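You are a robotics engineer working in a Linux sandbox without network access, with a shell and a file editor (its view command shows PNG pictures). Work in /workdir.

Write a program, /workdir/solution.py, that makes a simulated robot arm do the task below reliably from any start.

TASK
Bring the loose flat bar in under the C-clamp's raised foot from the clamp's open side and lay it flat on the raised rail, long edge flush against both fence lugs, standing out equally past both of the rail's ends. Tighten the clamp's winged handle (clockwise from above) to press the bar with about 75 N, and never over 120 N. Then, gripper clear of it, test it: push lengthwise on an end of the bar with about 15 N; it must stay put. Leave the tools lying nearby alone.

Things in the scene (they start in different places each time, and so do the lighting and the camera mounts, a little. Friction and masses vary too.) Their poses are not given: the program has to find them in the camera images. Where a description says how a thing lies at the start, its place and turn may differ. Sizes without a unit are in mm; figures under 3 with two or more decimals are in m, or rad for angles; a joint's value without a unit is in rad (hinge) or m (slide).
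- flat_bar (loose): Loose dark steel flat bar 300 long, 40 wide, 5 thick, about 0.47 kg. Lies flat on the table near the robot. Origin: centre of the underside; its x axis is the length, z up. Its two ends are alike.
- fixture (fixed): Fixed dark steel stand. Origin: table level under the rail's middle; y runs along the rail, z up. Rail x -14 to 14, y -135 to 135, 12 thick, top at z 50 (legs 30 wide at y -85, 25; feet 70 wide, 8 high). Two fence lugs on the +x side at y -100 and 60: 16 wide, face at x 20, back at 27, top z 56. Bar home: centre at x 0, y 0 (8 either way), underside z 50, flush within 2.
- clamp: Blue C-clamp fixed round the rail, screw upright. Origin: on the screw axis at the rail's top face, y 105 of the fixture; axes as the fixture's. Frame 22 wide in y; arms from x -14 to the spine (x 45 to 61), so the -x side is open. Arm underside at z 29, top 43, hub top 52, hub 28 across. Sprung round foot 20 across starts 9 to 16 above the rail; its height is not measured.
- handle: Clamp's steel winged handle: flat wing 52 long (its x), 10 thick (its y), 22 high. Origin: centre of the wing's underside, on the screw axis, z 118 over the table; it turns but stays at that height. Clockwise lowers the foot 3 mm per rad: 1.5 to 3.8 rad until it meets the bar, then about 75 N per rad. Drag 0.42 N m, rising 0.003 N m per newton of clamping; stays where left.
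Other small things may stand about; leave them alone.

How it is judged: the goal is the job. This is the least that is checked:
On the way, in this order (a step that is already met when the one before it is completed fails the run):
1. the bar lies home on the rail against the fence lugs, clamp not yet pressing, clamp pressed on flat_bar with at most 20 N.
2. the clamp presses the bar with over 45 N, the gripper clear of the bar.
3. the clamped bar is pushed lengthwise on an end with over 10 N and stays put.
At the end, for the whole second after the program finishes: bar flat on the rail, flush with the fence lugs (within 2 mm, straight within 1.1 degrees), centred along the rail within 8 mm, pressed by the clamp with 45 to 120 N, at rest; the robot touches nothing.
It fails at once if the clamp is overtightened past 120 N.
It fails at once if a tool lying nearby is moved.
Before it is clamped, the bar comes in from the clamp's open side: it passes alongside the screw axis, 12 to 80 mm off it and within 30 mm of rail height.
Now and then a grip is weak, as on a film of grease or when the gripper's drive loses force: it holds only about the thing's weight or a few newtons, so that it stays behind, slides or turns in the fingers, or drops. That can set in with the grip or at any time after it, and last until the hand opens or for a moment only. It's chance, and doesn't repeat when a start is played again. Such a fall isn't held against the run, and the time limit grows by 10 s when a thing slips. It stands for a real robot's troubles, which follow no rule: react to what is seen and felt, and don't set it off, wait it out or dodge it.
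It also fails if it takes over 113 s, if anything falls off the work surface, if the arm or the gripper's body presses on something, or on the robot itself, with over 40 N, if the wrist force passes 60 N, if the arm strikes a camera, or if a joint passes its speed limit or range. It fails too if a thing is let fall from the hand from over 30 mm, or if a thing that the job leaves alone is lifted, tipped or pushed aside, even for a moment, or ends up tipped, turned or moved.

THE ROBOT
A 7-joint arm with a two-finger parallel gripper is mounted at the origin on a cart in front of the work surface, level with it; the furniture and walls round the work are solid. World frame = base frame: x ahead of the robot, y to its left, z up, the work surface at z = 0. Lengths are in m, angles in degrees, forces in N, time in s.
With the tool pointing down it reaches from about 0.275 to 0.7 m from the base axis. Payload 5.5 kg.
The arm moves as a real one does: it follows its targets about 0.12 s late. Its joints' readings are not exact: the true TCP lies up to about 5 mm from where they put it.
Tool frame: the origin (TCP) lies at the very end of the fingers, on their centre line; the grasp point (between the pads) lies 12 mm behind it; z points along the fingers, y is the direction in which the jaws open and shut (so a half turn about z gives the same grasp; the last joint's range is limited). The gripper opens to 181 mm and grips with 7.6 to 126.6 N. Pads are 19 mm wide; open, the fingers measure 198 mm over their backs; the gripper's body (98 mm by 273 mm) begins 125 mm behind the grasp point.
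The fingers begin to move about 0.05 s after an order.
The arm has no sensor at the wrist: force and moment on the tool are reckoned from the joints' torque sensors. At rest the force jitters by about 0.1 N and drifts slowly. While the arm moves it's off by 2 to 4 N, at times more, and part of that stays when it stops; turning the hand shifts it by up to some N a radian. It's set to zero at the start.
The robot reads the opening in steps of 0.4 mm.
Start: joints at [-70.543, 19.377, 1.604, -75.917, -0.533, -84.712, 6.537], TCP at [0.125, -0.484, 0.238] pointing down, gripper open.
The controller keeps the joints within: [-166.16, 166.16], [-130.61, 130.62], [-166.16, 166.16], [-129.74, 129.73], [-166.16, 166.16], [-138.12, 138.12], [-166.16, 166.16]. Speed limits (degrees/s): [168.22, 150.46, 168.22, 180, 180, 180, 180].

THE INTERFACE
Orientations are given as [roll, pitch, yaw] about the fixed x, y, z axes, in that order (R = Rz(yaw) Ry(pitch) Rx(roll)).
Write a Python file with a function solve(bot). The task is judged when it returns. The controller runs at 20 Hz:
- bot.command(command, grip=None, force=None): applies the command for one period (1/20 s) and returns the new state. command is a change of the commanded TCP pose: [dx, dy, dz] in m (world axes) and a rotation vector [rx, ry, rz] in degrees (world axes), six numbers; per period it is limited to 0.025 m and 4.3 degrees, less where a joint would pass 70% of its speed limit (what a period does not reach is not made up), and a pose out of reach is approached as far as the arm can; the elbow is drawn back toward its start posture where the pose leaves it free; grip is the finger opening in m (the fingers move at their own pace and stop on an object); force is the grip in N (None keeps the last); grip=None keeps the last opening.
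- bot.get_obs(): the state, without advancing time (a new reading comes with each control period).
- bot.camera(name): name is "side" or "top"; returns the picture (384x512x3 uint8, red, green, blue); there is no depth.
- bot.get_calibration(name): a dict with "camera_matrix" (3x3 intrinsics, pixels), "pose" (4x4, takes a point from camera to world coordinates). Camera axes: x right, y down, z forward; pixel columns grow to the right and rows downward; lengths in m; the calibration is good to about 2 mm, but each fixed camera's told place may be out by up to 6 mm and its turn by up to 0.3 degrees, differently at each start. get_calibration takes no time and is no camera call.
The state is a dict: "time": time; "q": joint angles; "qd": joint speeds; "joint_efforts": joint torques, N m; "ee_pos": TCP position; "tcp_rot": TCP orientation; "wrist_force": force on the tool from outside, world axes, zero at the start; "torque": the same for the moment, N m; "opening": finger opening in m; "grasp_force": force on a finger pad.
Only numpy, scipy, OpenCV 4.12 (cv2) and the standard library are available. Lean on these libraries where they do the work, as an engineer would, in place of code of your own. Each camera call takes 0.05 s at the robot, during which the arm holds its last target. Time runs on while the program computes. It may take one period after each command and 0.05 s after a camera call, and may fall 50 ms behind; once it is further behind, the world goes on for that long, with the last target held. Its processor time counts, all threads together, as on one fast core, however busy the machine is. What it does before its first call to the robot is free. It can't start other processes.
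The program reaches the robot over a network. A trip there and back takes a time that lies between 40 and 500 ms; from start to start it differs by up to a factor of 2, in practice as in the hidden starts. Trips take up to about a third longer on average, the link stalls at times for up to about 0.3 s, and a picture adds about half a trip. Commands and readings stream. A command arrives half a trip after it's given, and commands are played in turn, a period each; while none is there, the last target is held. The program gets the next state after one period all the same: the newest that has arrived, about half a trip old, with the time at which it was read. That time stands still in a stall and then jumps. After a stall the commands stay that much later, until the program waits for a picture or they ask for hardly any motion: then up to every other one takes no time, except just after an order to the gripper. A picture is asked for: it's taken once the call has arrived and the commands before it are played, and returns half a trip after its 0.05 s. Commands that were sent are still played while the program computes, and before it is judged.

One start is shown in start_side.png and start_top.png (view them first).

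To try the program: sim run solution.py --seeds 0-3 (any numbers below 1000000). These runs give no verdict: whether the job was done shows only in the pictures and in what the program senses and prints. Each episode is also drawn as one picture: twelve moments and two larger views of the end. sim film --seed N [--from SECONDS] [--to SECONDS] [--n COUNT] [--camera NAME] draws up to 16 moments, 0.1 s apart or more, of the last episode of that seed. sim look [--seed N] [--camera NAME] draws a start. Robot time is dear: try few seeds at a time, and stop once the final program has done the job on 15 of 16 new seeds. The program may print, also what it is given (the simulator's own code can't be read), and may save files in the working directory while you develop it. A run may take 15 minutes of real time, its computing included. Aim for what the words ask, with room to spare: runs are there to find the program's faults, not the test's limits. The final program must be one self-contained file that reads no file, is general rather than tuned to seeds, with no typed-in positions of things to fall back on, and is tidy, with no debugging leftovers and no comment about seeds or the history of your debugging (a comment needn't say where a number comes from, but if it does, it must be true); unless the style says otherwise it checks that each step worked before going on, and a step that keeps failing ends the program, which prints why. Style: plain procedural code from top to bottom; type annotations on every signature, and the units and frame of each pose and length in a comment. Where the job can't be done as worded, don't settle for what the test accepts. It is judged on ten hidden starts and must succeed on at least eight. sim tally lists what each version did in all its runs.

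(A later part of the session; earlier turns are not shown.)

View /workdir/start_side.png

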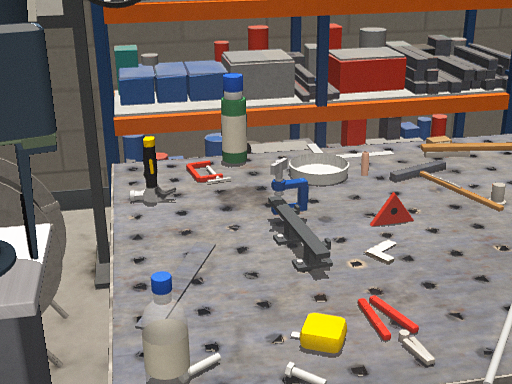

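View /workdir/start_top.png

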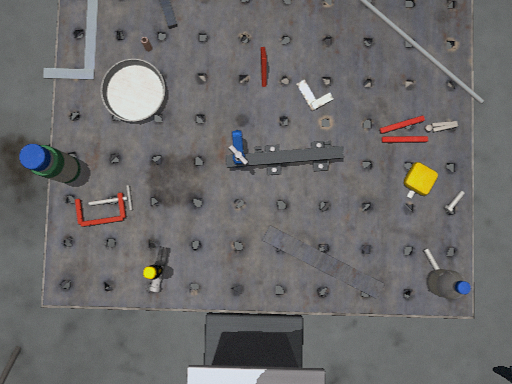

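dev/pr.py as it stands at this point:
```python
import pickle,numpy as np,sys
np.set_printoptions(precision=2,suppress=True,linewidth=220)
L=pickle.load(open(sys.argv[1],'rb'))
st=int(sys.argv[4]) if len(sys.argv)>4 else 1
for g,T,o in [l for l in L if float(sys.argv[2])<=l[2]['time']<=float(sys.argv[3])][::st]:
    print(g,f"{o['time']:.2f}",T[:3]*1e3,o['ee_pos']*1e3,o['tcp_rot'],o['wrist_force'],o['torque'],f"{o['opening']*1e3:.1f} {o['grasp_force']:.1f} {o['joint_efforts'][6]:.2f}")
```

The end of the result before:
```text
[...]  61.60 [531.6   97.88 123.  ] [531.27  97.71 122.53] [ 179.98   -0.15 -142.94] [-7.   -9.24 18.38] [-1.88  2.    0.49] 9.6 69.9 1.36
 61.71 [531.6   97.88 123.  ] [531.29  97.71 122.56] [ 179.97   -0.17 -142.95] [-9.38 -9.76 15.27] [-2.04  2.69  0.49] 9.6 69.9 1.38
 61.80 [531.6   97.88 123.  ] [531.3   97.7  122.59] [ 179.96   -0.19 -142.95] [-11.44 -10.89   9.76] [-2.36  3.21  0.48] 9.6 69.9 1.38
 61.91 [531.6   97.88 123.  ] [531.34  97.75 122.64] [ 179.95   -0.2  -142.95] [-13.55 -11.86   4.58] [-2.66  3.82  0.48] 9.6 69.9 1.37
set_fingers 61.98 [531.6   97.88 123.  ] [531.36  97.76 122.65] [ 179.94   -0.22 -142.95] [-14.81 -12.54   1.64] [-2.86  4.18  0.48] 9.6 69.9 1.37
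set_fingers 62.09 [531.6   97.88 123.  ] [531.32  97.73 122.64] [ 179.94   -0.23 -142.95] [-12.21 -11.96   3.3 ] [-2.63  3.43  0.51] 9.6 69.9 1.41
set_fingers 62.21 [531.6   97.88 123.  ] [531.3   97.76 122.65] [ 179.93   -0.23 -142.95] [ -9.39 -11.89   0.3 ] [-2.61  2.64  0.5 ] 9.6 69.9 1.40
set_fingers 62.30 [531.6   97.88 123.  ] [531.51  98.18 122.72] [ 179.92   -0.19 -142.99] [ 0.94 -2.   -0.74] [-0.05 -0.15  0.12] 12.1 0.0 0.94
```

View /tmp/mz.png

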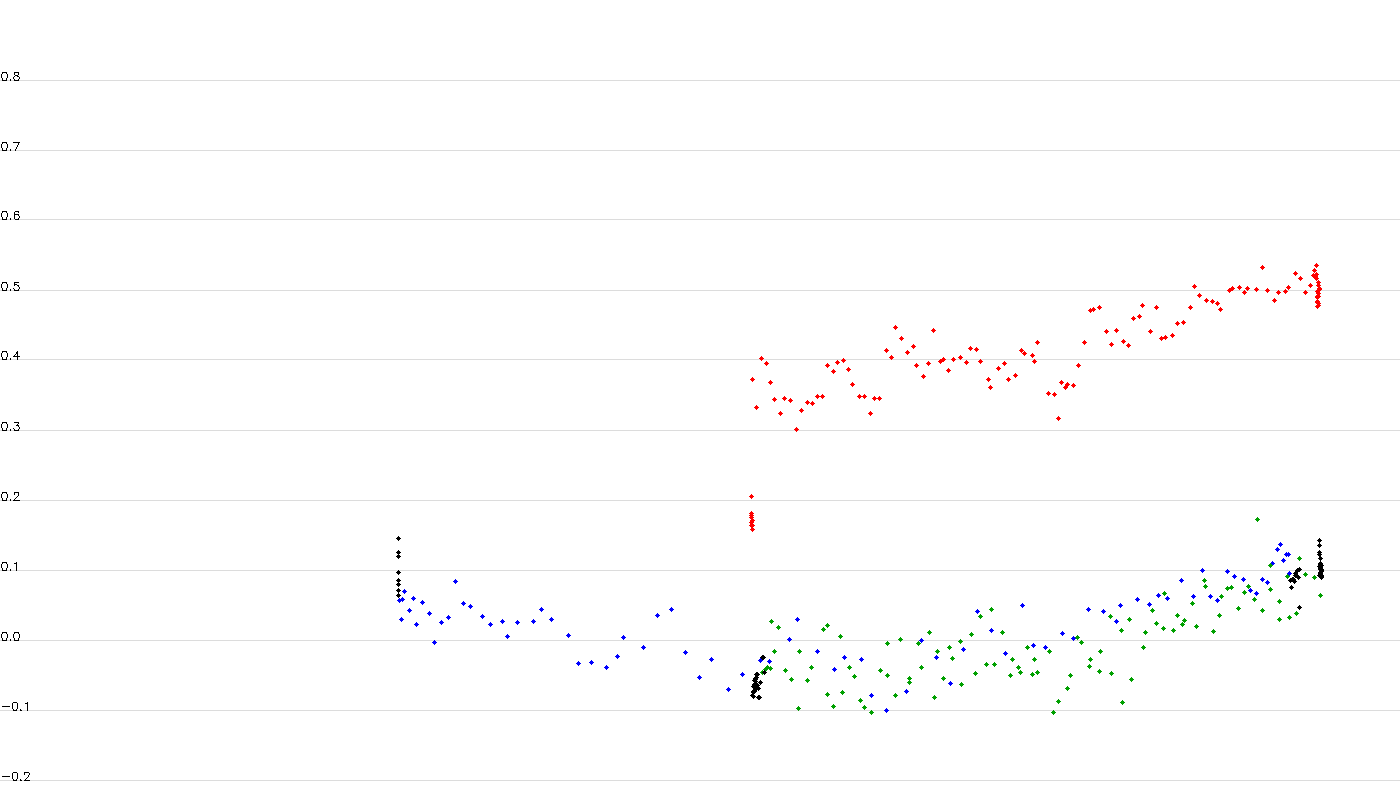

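```bash
cd /workdir; python3 dev/pr.py data/log22782.pkl 26.3 41 4; python3 dev/pr.py data/log22782.pkl 46 52 6; python3 dev/pr.py data/log22782.pkl 76 79 6
python3 -c "
import pickle,cv2,numpy as np
P=pickle.load(open('data/pics22782.pkl','rb'))
cv2.imwrite('/tmp/a.png',np.hstack([cv2.resize(p[2][100:340,110:400,::-1],None,fx=3,fy=3,interpolation=cv2.INTER_CUBIC) for p in P[1:3]]))"
```

View /tmp/a.png

```text
rise_to/shift 26.32 [446.06 -19.69   2.23] [445.06 -20.15   0.58] [-179.85    0.03   90.22] [-2.19 -2.2  -6.58] [-0.17  0.15  0.07] 38.3 70.0 -0.78
rise_to/shift 26.52 [446.06 -19.69  16.27] [445.41 -19.91   1.23] [-179.93   -0.01   90.18] [-2.06 -1.9  -6.79] [-0.17  0.14  0.07] 38.3 70.0 -0.88
move 26.71 [448.68 -18.67  23.38] [445.15 -19.64   5.04] [-179.86   -0.04   90.19] [-2.5  -2.86 -7.98] [-0.24  0.2   0.08] 38.3 70.0 -0.44
move 26.91 [462.41 -13.34  41.05] [447.09 -18.49  19.21] [179.83  -0.2   90.21] [-1.98 -3.94 -5.33] [-0.3   0.13  0.07] 38.3 70.0 1.07
move 27.12 [471.29  -9.88  52.49] [450.69 -19.83  28.69] [-179.92    0.06   90.5 ] [-3.73 -3.57 -7.91] [-0.39  0.35  0.08] 38.3 70.0 0.94
settle/come_to_rest 27.32 [471.29  -9.88  52.49] [466.19 -12.78  46.12] [179.94   0.05  91.87] [-3.44 -3.9  -6.84] [-0.32  0.17  0.14] 38.3 70.0 0.13
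settle/come_to_rest 27.51 [471.29  -9.88  52.49] [471.76  -8.98  52.96] [179.91  -0.01  92.5 ] [-3.96 -2.84 -7.7 ] [-0.26  0.24  0.15] 38.3 70.0 -0.73
settle/come_to_rest 27.70 [471.29  -9.88  52.49] [471.05 -10.25  52.93] [-179.99    0.02   92.46] [-3.77 -3.78 -8.67] [-0.38  0.25  0.13] 38.3 70.0 -0.82
move 27.92 [474.7   -9.73  52.49] [471.16 -10.26  52.86] [-179.98    0.     92.51] [-3.76 -4.06 -8.47] [-0.37  0.25  0.12] 38.3 70.0 -0.72
move 28.12 [491.27  -9.    52.49] [471.21 -10.28  52.84] [-179.98    0.     92.52] [-3.94 -4.09 -8.46] [-0.37  0.27  0.13] 38.3 70.0 -0.65
settle/come_to_rest 28.31 [498.27  -8.69  52.49] [479.79  -9.8   56.41] [179.64  -0.02  92.62] [-3.26 -3.93 -7.31] [-0.36  0.27  0.09] 38.3 70.0 0.30
settle/come_to_rest 28.51 [498.27  -8.69  52.49] [495.35  -8.85  53.76] [179.85  -0.03  92.65] [-1.67 -2.29 -7.1 ] [-0.22  0.05  0.09] 38.3 70.0 0.97
settle/come_to_rest 28.72 [498.27  -8.69  52.49] [497.51  -9.2   51.74] [-179.86    0.     92.55] [-2.15 -2.13 -7.08] [-0.21  0.14  0.08] 38.3 70.0 0.96
settle/come_to_rest 28.91 [498.27  -8.69  52.49] [497.49  -9.39  51.76] [-179.85    0.03   92.52] [-1.88 -2.17 -7.38] [-0.22  0.12  0.06] 38.3 70.0 0.95
settle/come_to_rest 29.12 [498.27  -8.69  52.49] [497.48  -8.57  51.63] [-179.82    0.01   92.57] [-2.77 -2.28 -7.41] [-0.21  0.25  0.08] 38.3 70.0 0.96
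settle/come_to_rest 29.32 [498.27  -8.69  52.49] [498.85  -8.44  53.14] [-179.95    0.     92.52] [-3.31 -2.39 -7.  ] [-0.22  0.21  0.11] 38.3 70.0 1.00
settle/move 29.49 [497.85  -8.77  51.91] [499.14  -8.54  53.7 ] [180.    0.   92.5] [-2.64 -2.27 -6.91] [-0.21  0.18  0.1 ] 38.3 70.0 0.97
settle/come_to_rest 29.68 [498.27  -8.69  52.49] [499.25  -8.44  53.75] [179.99  -0.    92.51] [-2.41 -2.26 -6.71] [-0.2   0.16  0.08] 38.3 70.0 0.93
settle/come_to_rest 29.91 [498.27  -8.69  52.49] [499.34  -8.39  53.84] [179.98  -0.    92.52] [-2.42 -2.21 -6.48] [-0.17  0.16  0.09] 38.3 70.0 0.69
settle/come_to_rest 30.11 [498.27  -8.69  52.49] [499.98  -8.35  53.94] [179.89  -0.01  92.51] [-2.43 -2.79 -6.2 ] [-0.2   0.15  0.07] 38.3 70.0 0.53
settle/come_to_rest 30.32 [498.27  -8.69  52.49] [499.01  -8.38  52.84] [179.92  -0.02  92.51] [-1.95 -3.48 -6.59] [-0.27  0.13  0.05] 38.3 70.0 0.26
settle/come_to_rest 30.51 [498.27  -8.69  52.49] [497.21  -8.7   51.25] [-179.99   -0.02   92.48] [-2.26 -3.51 -7.31] [-0.29  0.16  0.06] 38.3 70.0 -0.27
settle/come_to_rest 30.69 [498.27  -8.69  52.49] [497.33  -8.71  51.24] [179.99  -0.02  92.49] [-2.12 -3.44 -7.15] [-0.28  0.15  0.06] 38.3 70.0 -0.58
settle/come_to_rest 30.92 [498.27  -8.69  52.49] [497.27  -9.3   51.26] [179.99   0.03  92.5 ] [-2.25 -3.16 -6.57] [-0.23  0.16  0.08] 38.3 70.0 -0.92
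mean_force 31.11 [498.27  -8.69  52.49] [497.39  -8.99  51.15] [180.     0.    92.57] [-1.96 -3.07 -6.72] [-0.23  0.13  0.06] 38.3 70.0 -0.83
creep 31.30 [499.47  -8.64  52.49] [496.27  -9.09  51.18] [-179.86    0.01   92.58] [-2.15 -3.33 -6.77] [-0.26  0.14  0.06] 38.3 70.0 -0.86
creep 31.51 [501.86  -8.53  52.49] [497.23  -9.14  51.88] [-179.93    0.01   92.57] [-2.17 -2.91 -7.12] [-0.25  0.13  0.06] 38.3 70.0 -0.84
creep 31.71 [504.26  -8.43  52.49] [500.51  -8.62  53.69] [179.85  -0.01  92.65] [-2.73 -3.55 -6.75] [-0.29  0.19  0.08] 38.3 70.0 -0.50
creep 31.88 [506.66  -8.32  52.49] [503.44  -8.54  54.99] [179.7   -0.02  92.67] [-2.8  -3.84 -6.22] [-0.29  0.2   0.09] 38.3 70.0 0.03
creep 32.10 [509.06  -8.22  52.49] [504.86  -8.56  52.92] [179.94  -0.01  92.72] [-2.58 -2.69 -7.18] [-0.23  0.19  0.08] 38.3 70.0 0.99
creep 32.31 [511.45  -8.11  52.49] [507.17  -8.47  52.49] [179.99  -0.    92.65] [-3.54 -3.09 -7.58] [-0.28  0.24  0.12] 38.3 70.0 1.00
creep 32.52 [513.85  -8.    52.49] [509.68  -8.36  52.47] [179.99  -0.    92.62] [-3.96 -3.44 -7.32] [-0.3   0.26  0.13] 38.3 70.0 1.03
creep 32.68 [516.25  -7.9   52.49] [511.61  -8.29  52.41] [-180.      0.     92.61] [-4.16 -3.81 -6.84] [-0.3   0.28  0.14] 38.3 70.0 1.00
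creep 32.92 [518.65  -7.79  52.49] [514.42  -8.14  52.41] [-180.    -0.    92.6] [-3.14 -3.39 -6.33] [-0.25  0.21  0.11] 38.3 70.0 0.97
creep 33.11 [521.04  -7.69  52.49] [516.72  -8.05  52.4 ] [-180.     -0.     92.59] [-2.98 -2.22 -5.48] [-0.14  0.19  0.09] 38.3 70.0 0.96
creep 33.31 [523.44  -7.58  52.49] [519.1   -7.93  52.39] [-180.    -0.    92.6] [-2.77 -2.05 -6.58] [-0.17  0.18  0.1 ] 38.3 70.0 0.97
creep 33.51 [525.84  -7.48  52.49] [521.48  -7.84  52.39] [-179.99   -0.     92.59] [-3.5  -2.93 -7.24] [-0.27  0.23  0.12] 38.3 70.0 0.99
creep 33.71 [528.24  -7.37  52.49] [523.9   -7.74  52.39] [-180.     -0.     92.59] [-3.42 -2.42 -7.7 ] [-0.25  0.24  0.12] 38.3 70.0 1.00
come_to_rest 33.92 [529.44  -7.32  52.49] [526.41  -7.6   52.39] [-180.     -0.     92.59] [-3.1  -2.38 -7.71] [-0.24  0.22  0.12] 38.3 70.0 0.98
come_to_rest 34.11 [529.44  -7.32  52.49] [528.69  -7.51  52.4 ] [-180.     -0.     92.59] [-2.72 -2.48 -7.51] [-0.24  0.19  0.09] 38.3 70.0 0.97
come_to_rest 34.31 [529.44  -7.32  52.49] [529.27  -7.49  52.23] [-179.98   -0.     92.59] [-2.51 -2.12 -7.47] [-0.21  0.18  0.09] 38.3 70.0 0.95
creep 34.52 [529.44  -7.32  52.34] [529.33  -7.48  52.22] [-179.98    0.     92.6 ] [-2.37 -1.93 -7.45] [-0.19  0.16  0.09] 38.3 70.0 0.94
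creep 34.71 [529.44  -7.32  51.74] [529.4   -7.48  52.21] [-179.98    0.     92.6 ] [-2.33 -1.99 -7.52] [-0.21  0.15  0.09] 38.3 70.0 0.98
creep 34.92 [529.44  -7.32  51.14] [529.44  -7.46  52.17] [-179.98   -0.     92.6 ] [-2.26 -2.01 -7.46] [-0.21  0.16  0.08] 38.3 70.0 0.96
creep 35.11 [529.44  -7.32  50.54] [529.48  -7.49  52.17] [-179.98    0.     92.59] [-2.31 -2.01 -7.58] [-0.22  0.15  0.08] 38.3 70.0 0.95
creep 35.31 [529.44  -7.32  50.21] [529.77  -7.42  52.13] [179.99  -0.    92.6 ] [-2.61 -2.15 -7.21] [-0.21  0.18  0.09] 38.3 70.0 0.96
creep 35.52 [529.44  -7.32  49.97] [531.26  -7.31  51.8 ] [179.82  -0.01  92.6 ] [-2.6  -2.32 -6.63] [-0.19  0.19  0.08] 38.3 70.0 0.94
creep 35.71 [529.44  -7.32  49.46] [530.31  -7.4   50.61] [179.92  -0.    92.6 ] [-1.81 -2.94 -5.64] [-0.19  0.12  0.05] 38.3 70.0 0.93
set_fingers 35.91 [529.44  -7.32  49.31] [530.19  -7.42  50.5 ] [179.93   0.    92.6 ] [-2.55 -1.81  6.89] [0.14 0.49 0.03] 38.3 70.0 0.89
set_fingers 36.11 [529.44  -7.32  49.31] [530.19  -7.5   50.07] [179.91   0.02  92.61] [-1.51 -3.15 -0.56] [-0.21  0.12  0.05] 45.4 0.0 0.94
shift/move 36.31 [529.44  -7.32  47.83] [529.52  -7.76  49.37] [179.98   0.02  92.59] [-2.6  -2.89 -0.78] [-0.2   0.17  0.09] 50.1 0.0 1.04
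come_to_rest 36.52 [529.44  -7.32  47.31] [529.43  -7.34  49.15] [180.    -0.02  92.61] [-2.77 -2.38 -0.77] [-0.17  0.19  0.09] 50.1 0.0 1.15
come_to_rest 36.71 [529.44  -7.32  47.31] [529.38  -7.34  47.55] [180.    -0.02  92.58] [-2.46 -2.64 -1.  ] [-0.19  0.17  0.09] 50.1 0.0 0.85
mean_force 36.91 [529.44  -7.32  47.31] [529.18  -7.37  46.95] [-179.97   -0.01   92.58] [-2.59 -3.06 -0.92] [-0.23  0.17  0.09] 50.1 0.0 0.76
creep 37.11 [529.94  -7.29  47.31] [529.21  -7.36  46.97] [-179.97   -0.01   92.58] [-2.47 -3.12 -0.9 ] [-0.22  0.17  0.09] 50.1 0.0 0.72
creep 37.32 [530.93  -7.25  47.31] [529.24  -7.37  46.96] [-179.97   -0.01   92.58] [-2.44 -2.99 -0.8 ] [-0.22  0.16  0.08] 50.1 0.0 0.70
creep 37.51 [531.93  -7.21  47.31] [529.24  -7.87  46.99] [-179.97    0.04   92.6 ] [-2.18 -2.99 -1.02] [-0.22  0.15  0.07] 50.1 0.0 0.82
creep 37.71 [532.63  -7.18  47.31] [528.88  -7.46  45.84] [-179.86   -0.01   92.62] [-2.47 -3.48 -1.64] [-0.28  0.17  0.07] 50.1 0.0 1.12
creep 37.91 [533.33  -7.14  47.31] [531.39  -7.56  46.33] [-179.98    0.01   92.61] [-3.28 -2.68 -1.58] [-0.23  0.22  0.13] 50.1 0.0 1.10
creep 38.10 [534.33  -7.1   47.31] [532.41  -7.4   46.91] [-180.      0.     92.59] [-3.8  -2.83 -1.71] [-0.22  0.25  0.13] 50.1 0.0 0.99
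creep 38.31 [535.33  -7.06  47.31] [533.43  -7.34  47.17] [179.99   0.    92.61] [-3.58 -3.82 -1.68] [-0.3   0.24  0.11] 50.1 0.0 1.15
creep 38.51 [536.33  -7.01  47.31] [534.45  -7.26  47.15] [-180.     0.    92.6] [-3.45 -4.27 -1.72] [-0.32  0.24  0.11] 50.1 0.0 1.03
creep 38.71 [537.33  -6.97  47.31] [535.3   -7.23  47.18] [-179.98   -0.     92.58] [-3.99 -3.92 -1.28] [-0.28  0.52  0.08] 50.1 0.6 0.95
creep 38.91 [538.33  -6.92  47.31] [536.34  -7.18  47.19] [-179.99   -0.     92.61] [-4.4  -3.86 -1.46] [-0.3   0.51  0.12] 50.1 0.5 1.15
creep 39.12 [539.33  -6.88  47.31] [537.47  -7.14  47.21] [-180.     -0.     92.59] [-3.94 -3.25 -1.12] [-0.23  0.48  0.1 ] 50.1 0.5 0.99
creep 39.31 [540.33  -6.84  47.31] [538.45  -7.09  47.2 ] [-180.     -0.     92.58] [-3.61 -3.26 -1.15] [-0.22  0.42  0.09] 50.1 0.5 0.91
creep 39.50 [541.32  -6.79  47.31] [539.39  -7.03  47.2 ] [-180.     -0.     92.61] [-3.48 -2.47 -1.8 ] [-0.19  0.4   0.1 ] 50.1 0.4 1.10
creep 39.71 [542.32  -6.75  47.31] [540.46  -7.01  47.22] [-180.      0.     92.59] [-3.8  -3.04 -0.78] [-0.17  0.41  0.1 ] 50.1 0.4 1.02
creep 39.91 [543.32  -6.7   47.31] [541.45  -6.96  47.22] [-180.     -0.     92.58] [-4.37 -3.05 -0.69] [-0.17  0.44  0.12] 50.1 0.4 0.99
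creep 40.10 [544.32  -6.66  47.31] [541.72  -6.98  47.13] [-179.92   -0.     92.6 ] [-8.87 -2.98  2.74] [-0.1  1.8  0.1] 50.1 2.7 1.15
shift/move 40.31 [540.36  -6.83  47.31] [541.8   -7.    47.06] [-179.81   -0.     92.58] [-13.75  -2.57   6.33] [0.01 3.23 0.11] 50.1 5.0 1.10
set_fingers 40.50 [539.58  -6.87  47.31] [541.84  -6.99  46.96] [-179.73   -0.     92.56] [-16.32  -2.78  10.78] [-0.    4.14  0.07] 50.1 6.4 0.90
set_fingers 40.72 [539.58  -6.87  47.31] [542.4   -6.92  46.38] [-179.88   -0.01   92.57] [-3.98 -3.49 -0.4 ] [-0.23  0.24  0.16] 57.5 0.0 0.38
set_fingers 40.92 [539.58  -6.87  47.31] [540.43  -7.07  46.4 ] [-179.9    -0.01   92.57] [-4.51 -2.77 -0.47] [-0.17  0.3   0.18] 69.9 0.0 -0.20
move 46.00 [531.6   97.88 123.  ] [535.3   99.77 154.51] [179.47  -0.15  92.68] [-2.65 -3.98 -0.51] [-0.32  0.16  0.12] 74.9 0.0 0.66
move 46.27 [531.6   97.88 123.  ] [530.94  96.8  123.78] [-179.86    0.19   92.57] [-2.59 -3.2  -2.68] [-0.24  0.19  0.08] 74.9 0.0 -0.69
move 46.60 [531.6   97.88 123.  ] [530.29  97.07 122.71] [-179.92    0.07   89.46] [-1.7  -3.14 -1.68] [-0.25  0.13  0.04] 74.9 0.0 1.10
move 46.90 [531.6   97.88 123.  ] [527.63  96.33 120.76] [-179.7     0.19   80.83] [-1.9  -3.42 -1.62] [-0.25  0.12  0.02] 74.9 0.0 1.17
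move 47.20 [531.6   97.88 123.  ] [528.63  96.63 120.85] [-179.85    0.17   67.43] [-2.52 -3.01 -2.38] [-0.27  0.21  0.02] 74.9 0.0 1.21
move 47.48 [531.6   97.88 123.  ] [529.82  96.91 120.85] [-179.99    0.08   51.19] [-3.43 -1.88 -1.75] [-0.14  0.28  0.03] 74.9 0.0 1.28
move 47.77 [531.6   97.88 123.  ] [529.96  96.88 120.83] [179.98   0.06  31.65] [-3.21 -1.4  -2.08] [-0.09  0.28  0.  ] 74.9 0.0 1.28
move 48.09 [531.6   97.88 123.  ] [529.99  96.79 120.84] [179.95   0.05   8.15] [-3.83 -0.43 -2.2 ] [-0.01  0.33 -0.03] 74.9 0.0 1.27
move 48.38 [531.6   97.88 123.  ] [529.97  96.74 120.82] [179.93   0.03 -14.73] [-1.24  1.37  0.14] [0.1  0.07 0.03] 74.9 0.0 1.32
move 48.68 [531.6   97.88 123.  ] [529.99  96.61 120.82] [179.92  -0.01 -38.62] [-2.19 -0.86 -0.94] [-0.03  0.16 -0.1 ] 74.9 0.0 1.19
move 48.99 [531.6   97.88 123.  ] [530.02  96.5  120.83] [179.93  -0.04 -62.61] [ 1.15 -1.44 -1.47] [-0.02 -0.05  0.04] 74.9 0.0 1.29
move 49.30 [531.6   97.88 123.  ] [530.01  96.36 120.82] [179.95  -0.07 -85.08] [-0.06 -2.06 -0.77] [-0.09 -0.01  0.01] 74.9 0.0 1.21
move 49.60 [531.6   97.88 123.  ] [530.02  96.29 120.83] [ 179.98   -0.09 -104.56] [ 0.7  -1.46 -2.15] [-0.   -0.09  0.06] 74.9 0.0 1.22
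move 49.91 [531.6   97.88 123.  ] [530.04  96.19 120.81] [-179.99   -0.1  -121.17] [ 0.59 -2.99 -1.65] [-0.12 -0.08  0.1 ] 74.9 0.0 1.19
move 50.20 [531.6   97.88 123.  ] [530.04  96.16 120.81] [-179.97   -0.1  -132.98] [ 0.02 -2.19 -2.13] [-0.07 -0.07  0.07] 74.9 0.0 1.06
come_to_rest 50.50 [531.6   97.88 123.  ] [530.54  98.48 119.98] [ 179.99   -0.19 -139.93] [ 0.39 -3.21 -1.86] [-0.15 -0.09  0.14] 74.9 0.0 1.02
come_to_rest 50.81 [531.6   97.88 123.  ] [531.14  98.35 122.59] [ 179.97   -0.03 -141.47] [ 0.4  -1.93 -2.02] [-0.08 -0.1   0.07] 74.9 0.0 0.98
 51.11 [531.6   97.88 123.  ] [531.46  97.66 122.9 ] [ 179.99    0.   -141.52] [ 0.31 -2.31 -1.98] [-0.11 -0.09  0.09] 74.9 0.0 1.00
 51.40 [531.6   97.88 123.  ] [531.59  97.01 122.85] [-179.94   -0.04 -140.41] [-0.   -1.67 -1.94] [-0.05 -0.06  0.04] 74.9 0.0 -1.47
 51.69 [531.6   97.88 123.  ] [531.44  97.76 122.88] [ 180.     -0.   -125.29] [-1.21 -3.38 -2.33] [-0.13  0.01  0.07] 74.9 0.0 -1.06
 52.00 [531.6   97.88 123.  ] [531.49  97.61 122.95] [-180.      0.   -107.67] [-0.03 -0.62 -2.5 ] [ 0.06 -0.05  0.02] 74.9 0.0 -1.15
creep 76.00 [ 543.4  -169.46   47.23] [ 544.55 -171.31   48.89] [-179.97   -0.     92.63] [-3.17 -4.71 -1.55] [-0.35  0.21  0.1 ] 0.4 0.0 0.95
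creep 76.33 [ 543.35 -168.26   47.23] [ 545.22 -170.16   48.99] [179.96   0.01  92.56] [-2.45 -3.86 -1.39] [-0.29  0.17  0.07] 0.4 0.0 0.97
creep 76.61 [ 543.3  -167.06   47.23] [ 545.81 -169.12   49.07] [179.89   0.02  92.54] [-2.47 -3.4  -0.57] [-0.24  0.14  0.09] 0.4 0.0 0.97
creep 76.92 [ 543.24 -165.86   47.23] [ 544.24 -167.54   48.09] [-179.96   -0.01   92.53] [-2.69 -3.24 -1.16] [-0.23  0.19  0.09] 0.4 0.0 0.96
creep 77.22 [ 543.19 -164.66   47.23] [ 543.91 -166.33   47.8 ] [-179.93   -0.02   92.53] [-2.42 -3.05 -1.25] [-0.23  0.17  0.08] 0.4 0.0 0.95
creep 77.51 [ 543.14 -163.46   47.23] [ 543.74 -165.3    47.6 ] [-179.9    -0.01   92.53] [-2.39 -4.69 -0.59] [-0.6   0.14  0.09] 0.4 0.6 0.96
creep 77.82 [ 543.08 -162.27   47.23] [ 543.93 -163.94   48.48] [-179.97   -0.01   92.53] [-3.21 -5.03 -2.92] [-0.59  0.24  0.1 ] 0.4 0.4 0.96
creep 78.12 [ 543.03 -161.07   47.23] [ 544.   -162.85   48.54] [-179.99    0.01   92.53] [-4.38 -5.23 -2.68] [-0.69  0.5   0.13] 0.4 0.6 1.02
creep 78.42 [ 542.98 -159.87   47.23] [ 544.03 -161.56   48.56] [-180.     -0.     92.53] [-4.2  -5.2  -2.83] [-0.67  0.46  0.11] 0.4 0.6 1.00
creep 78.72 [ 542.92 -158.67   47.23] [ 544.   -160.35   48.55] [180.    -0.    92.53] [-4.64 -5.42 -2.95] [-0.67  0.44  0.14] 0.4 0.5 1.01
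```

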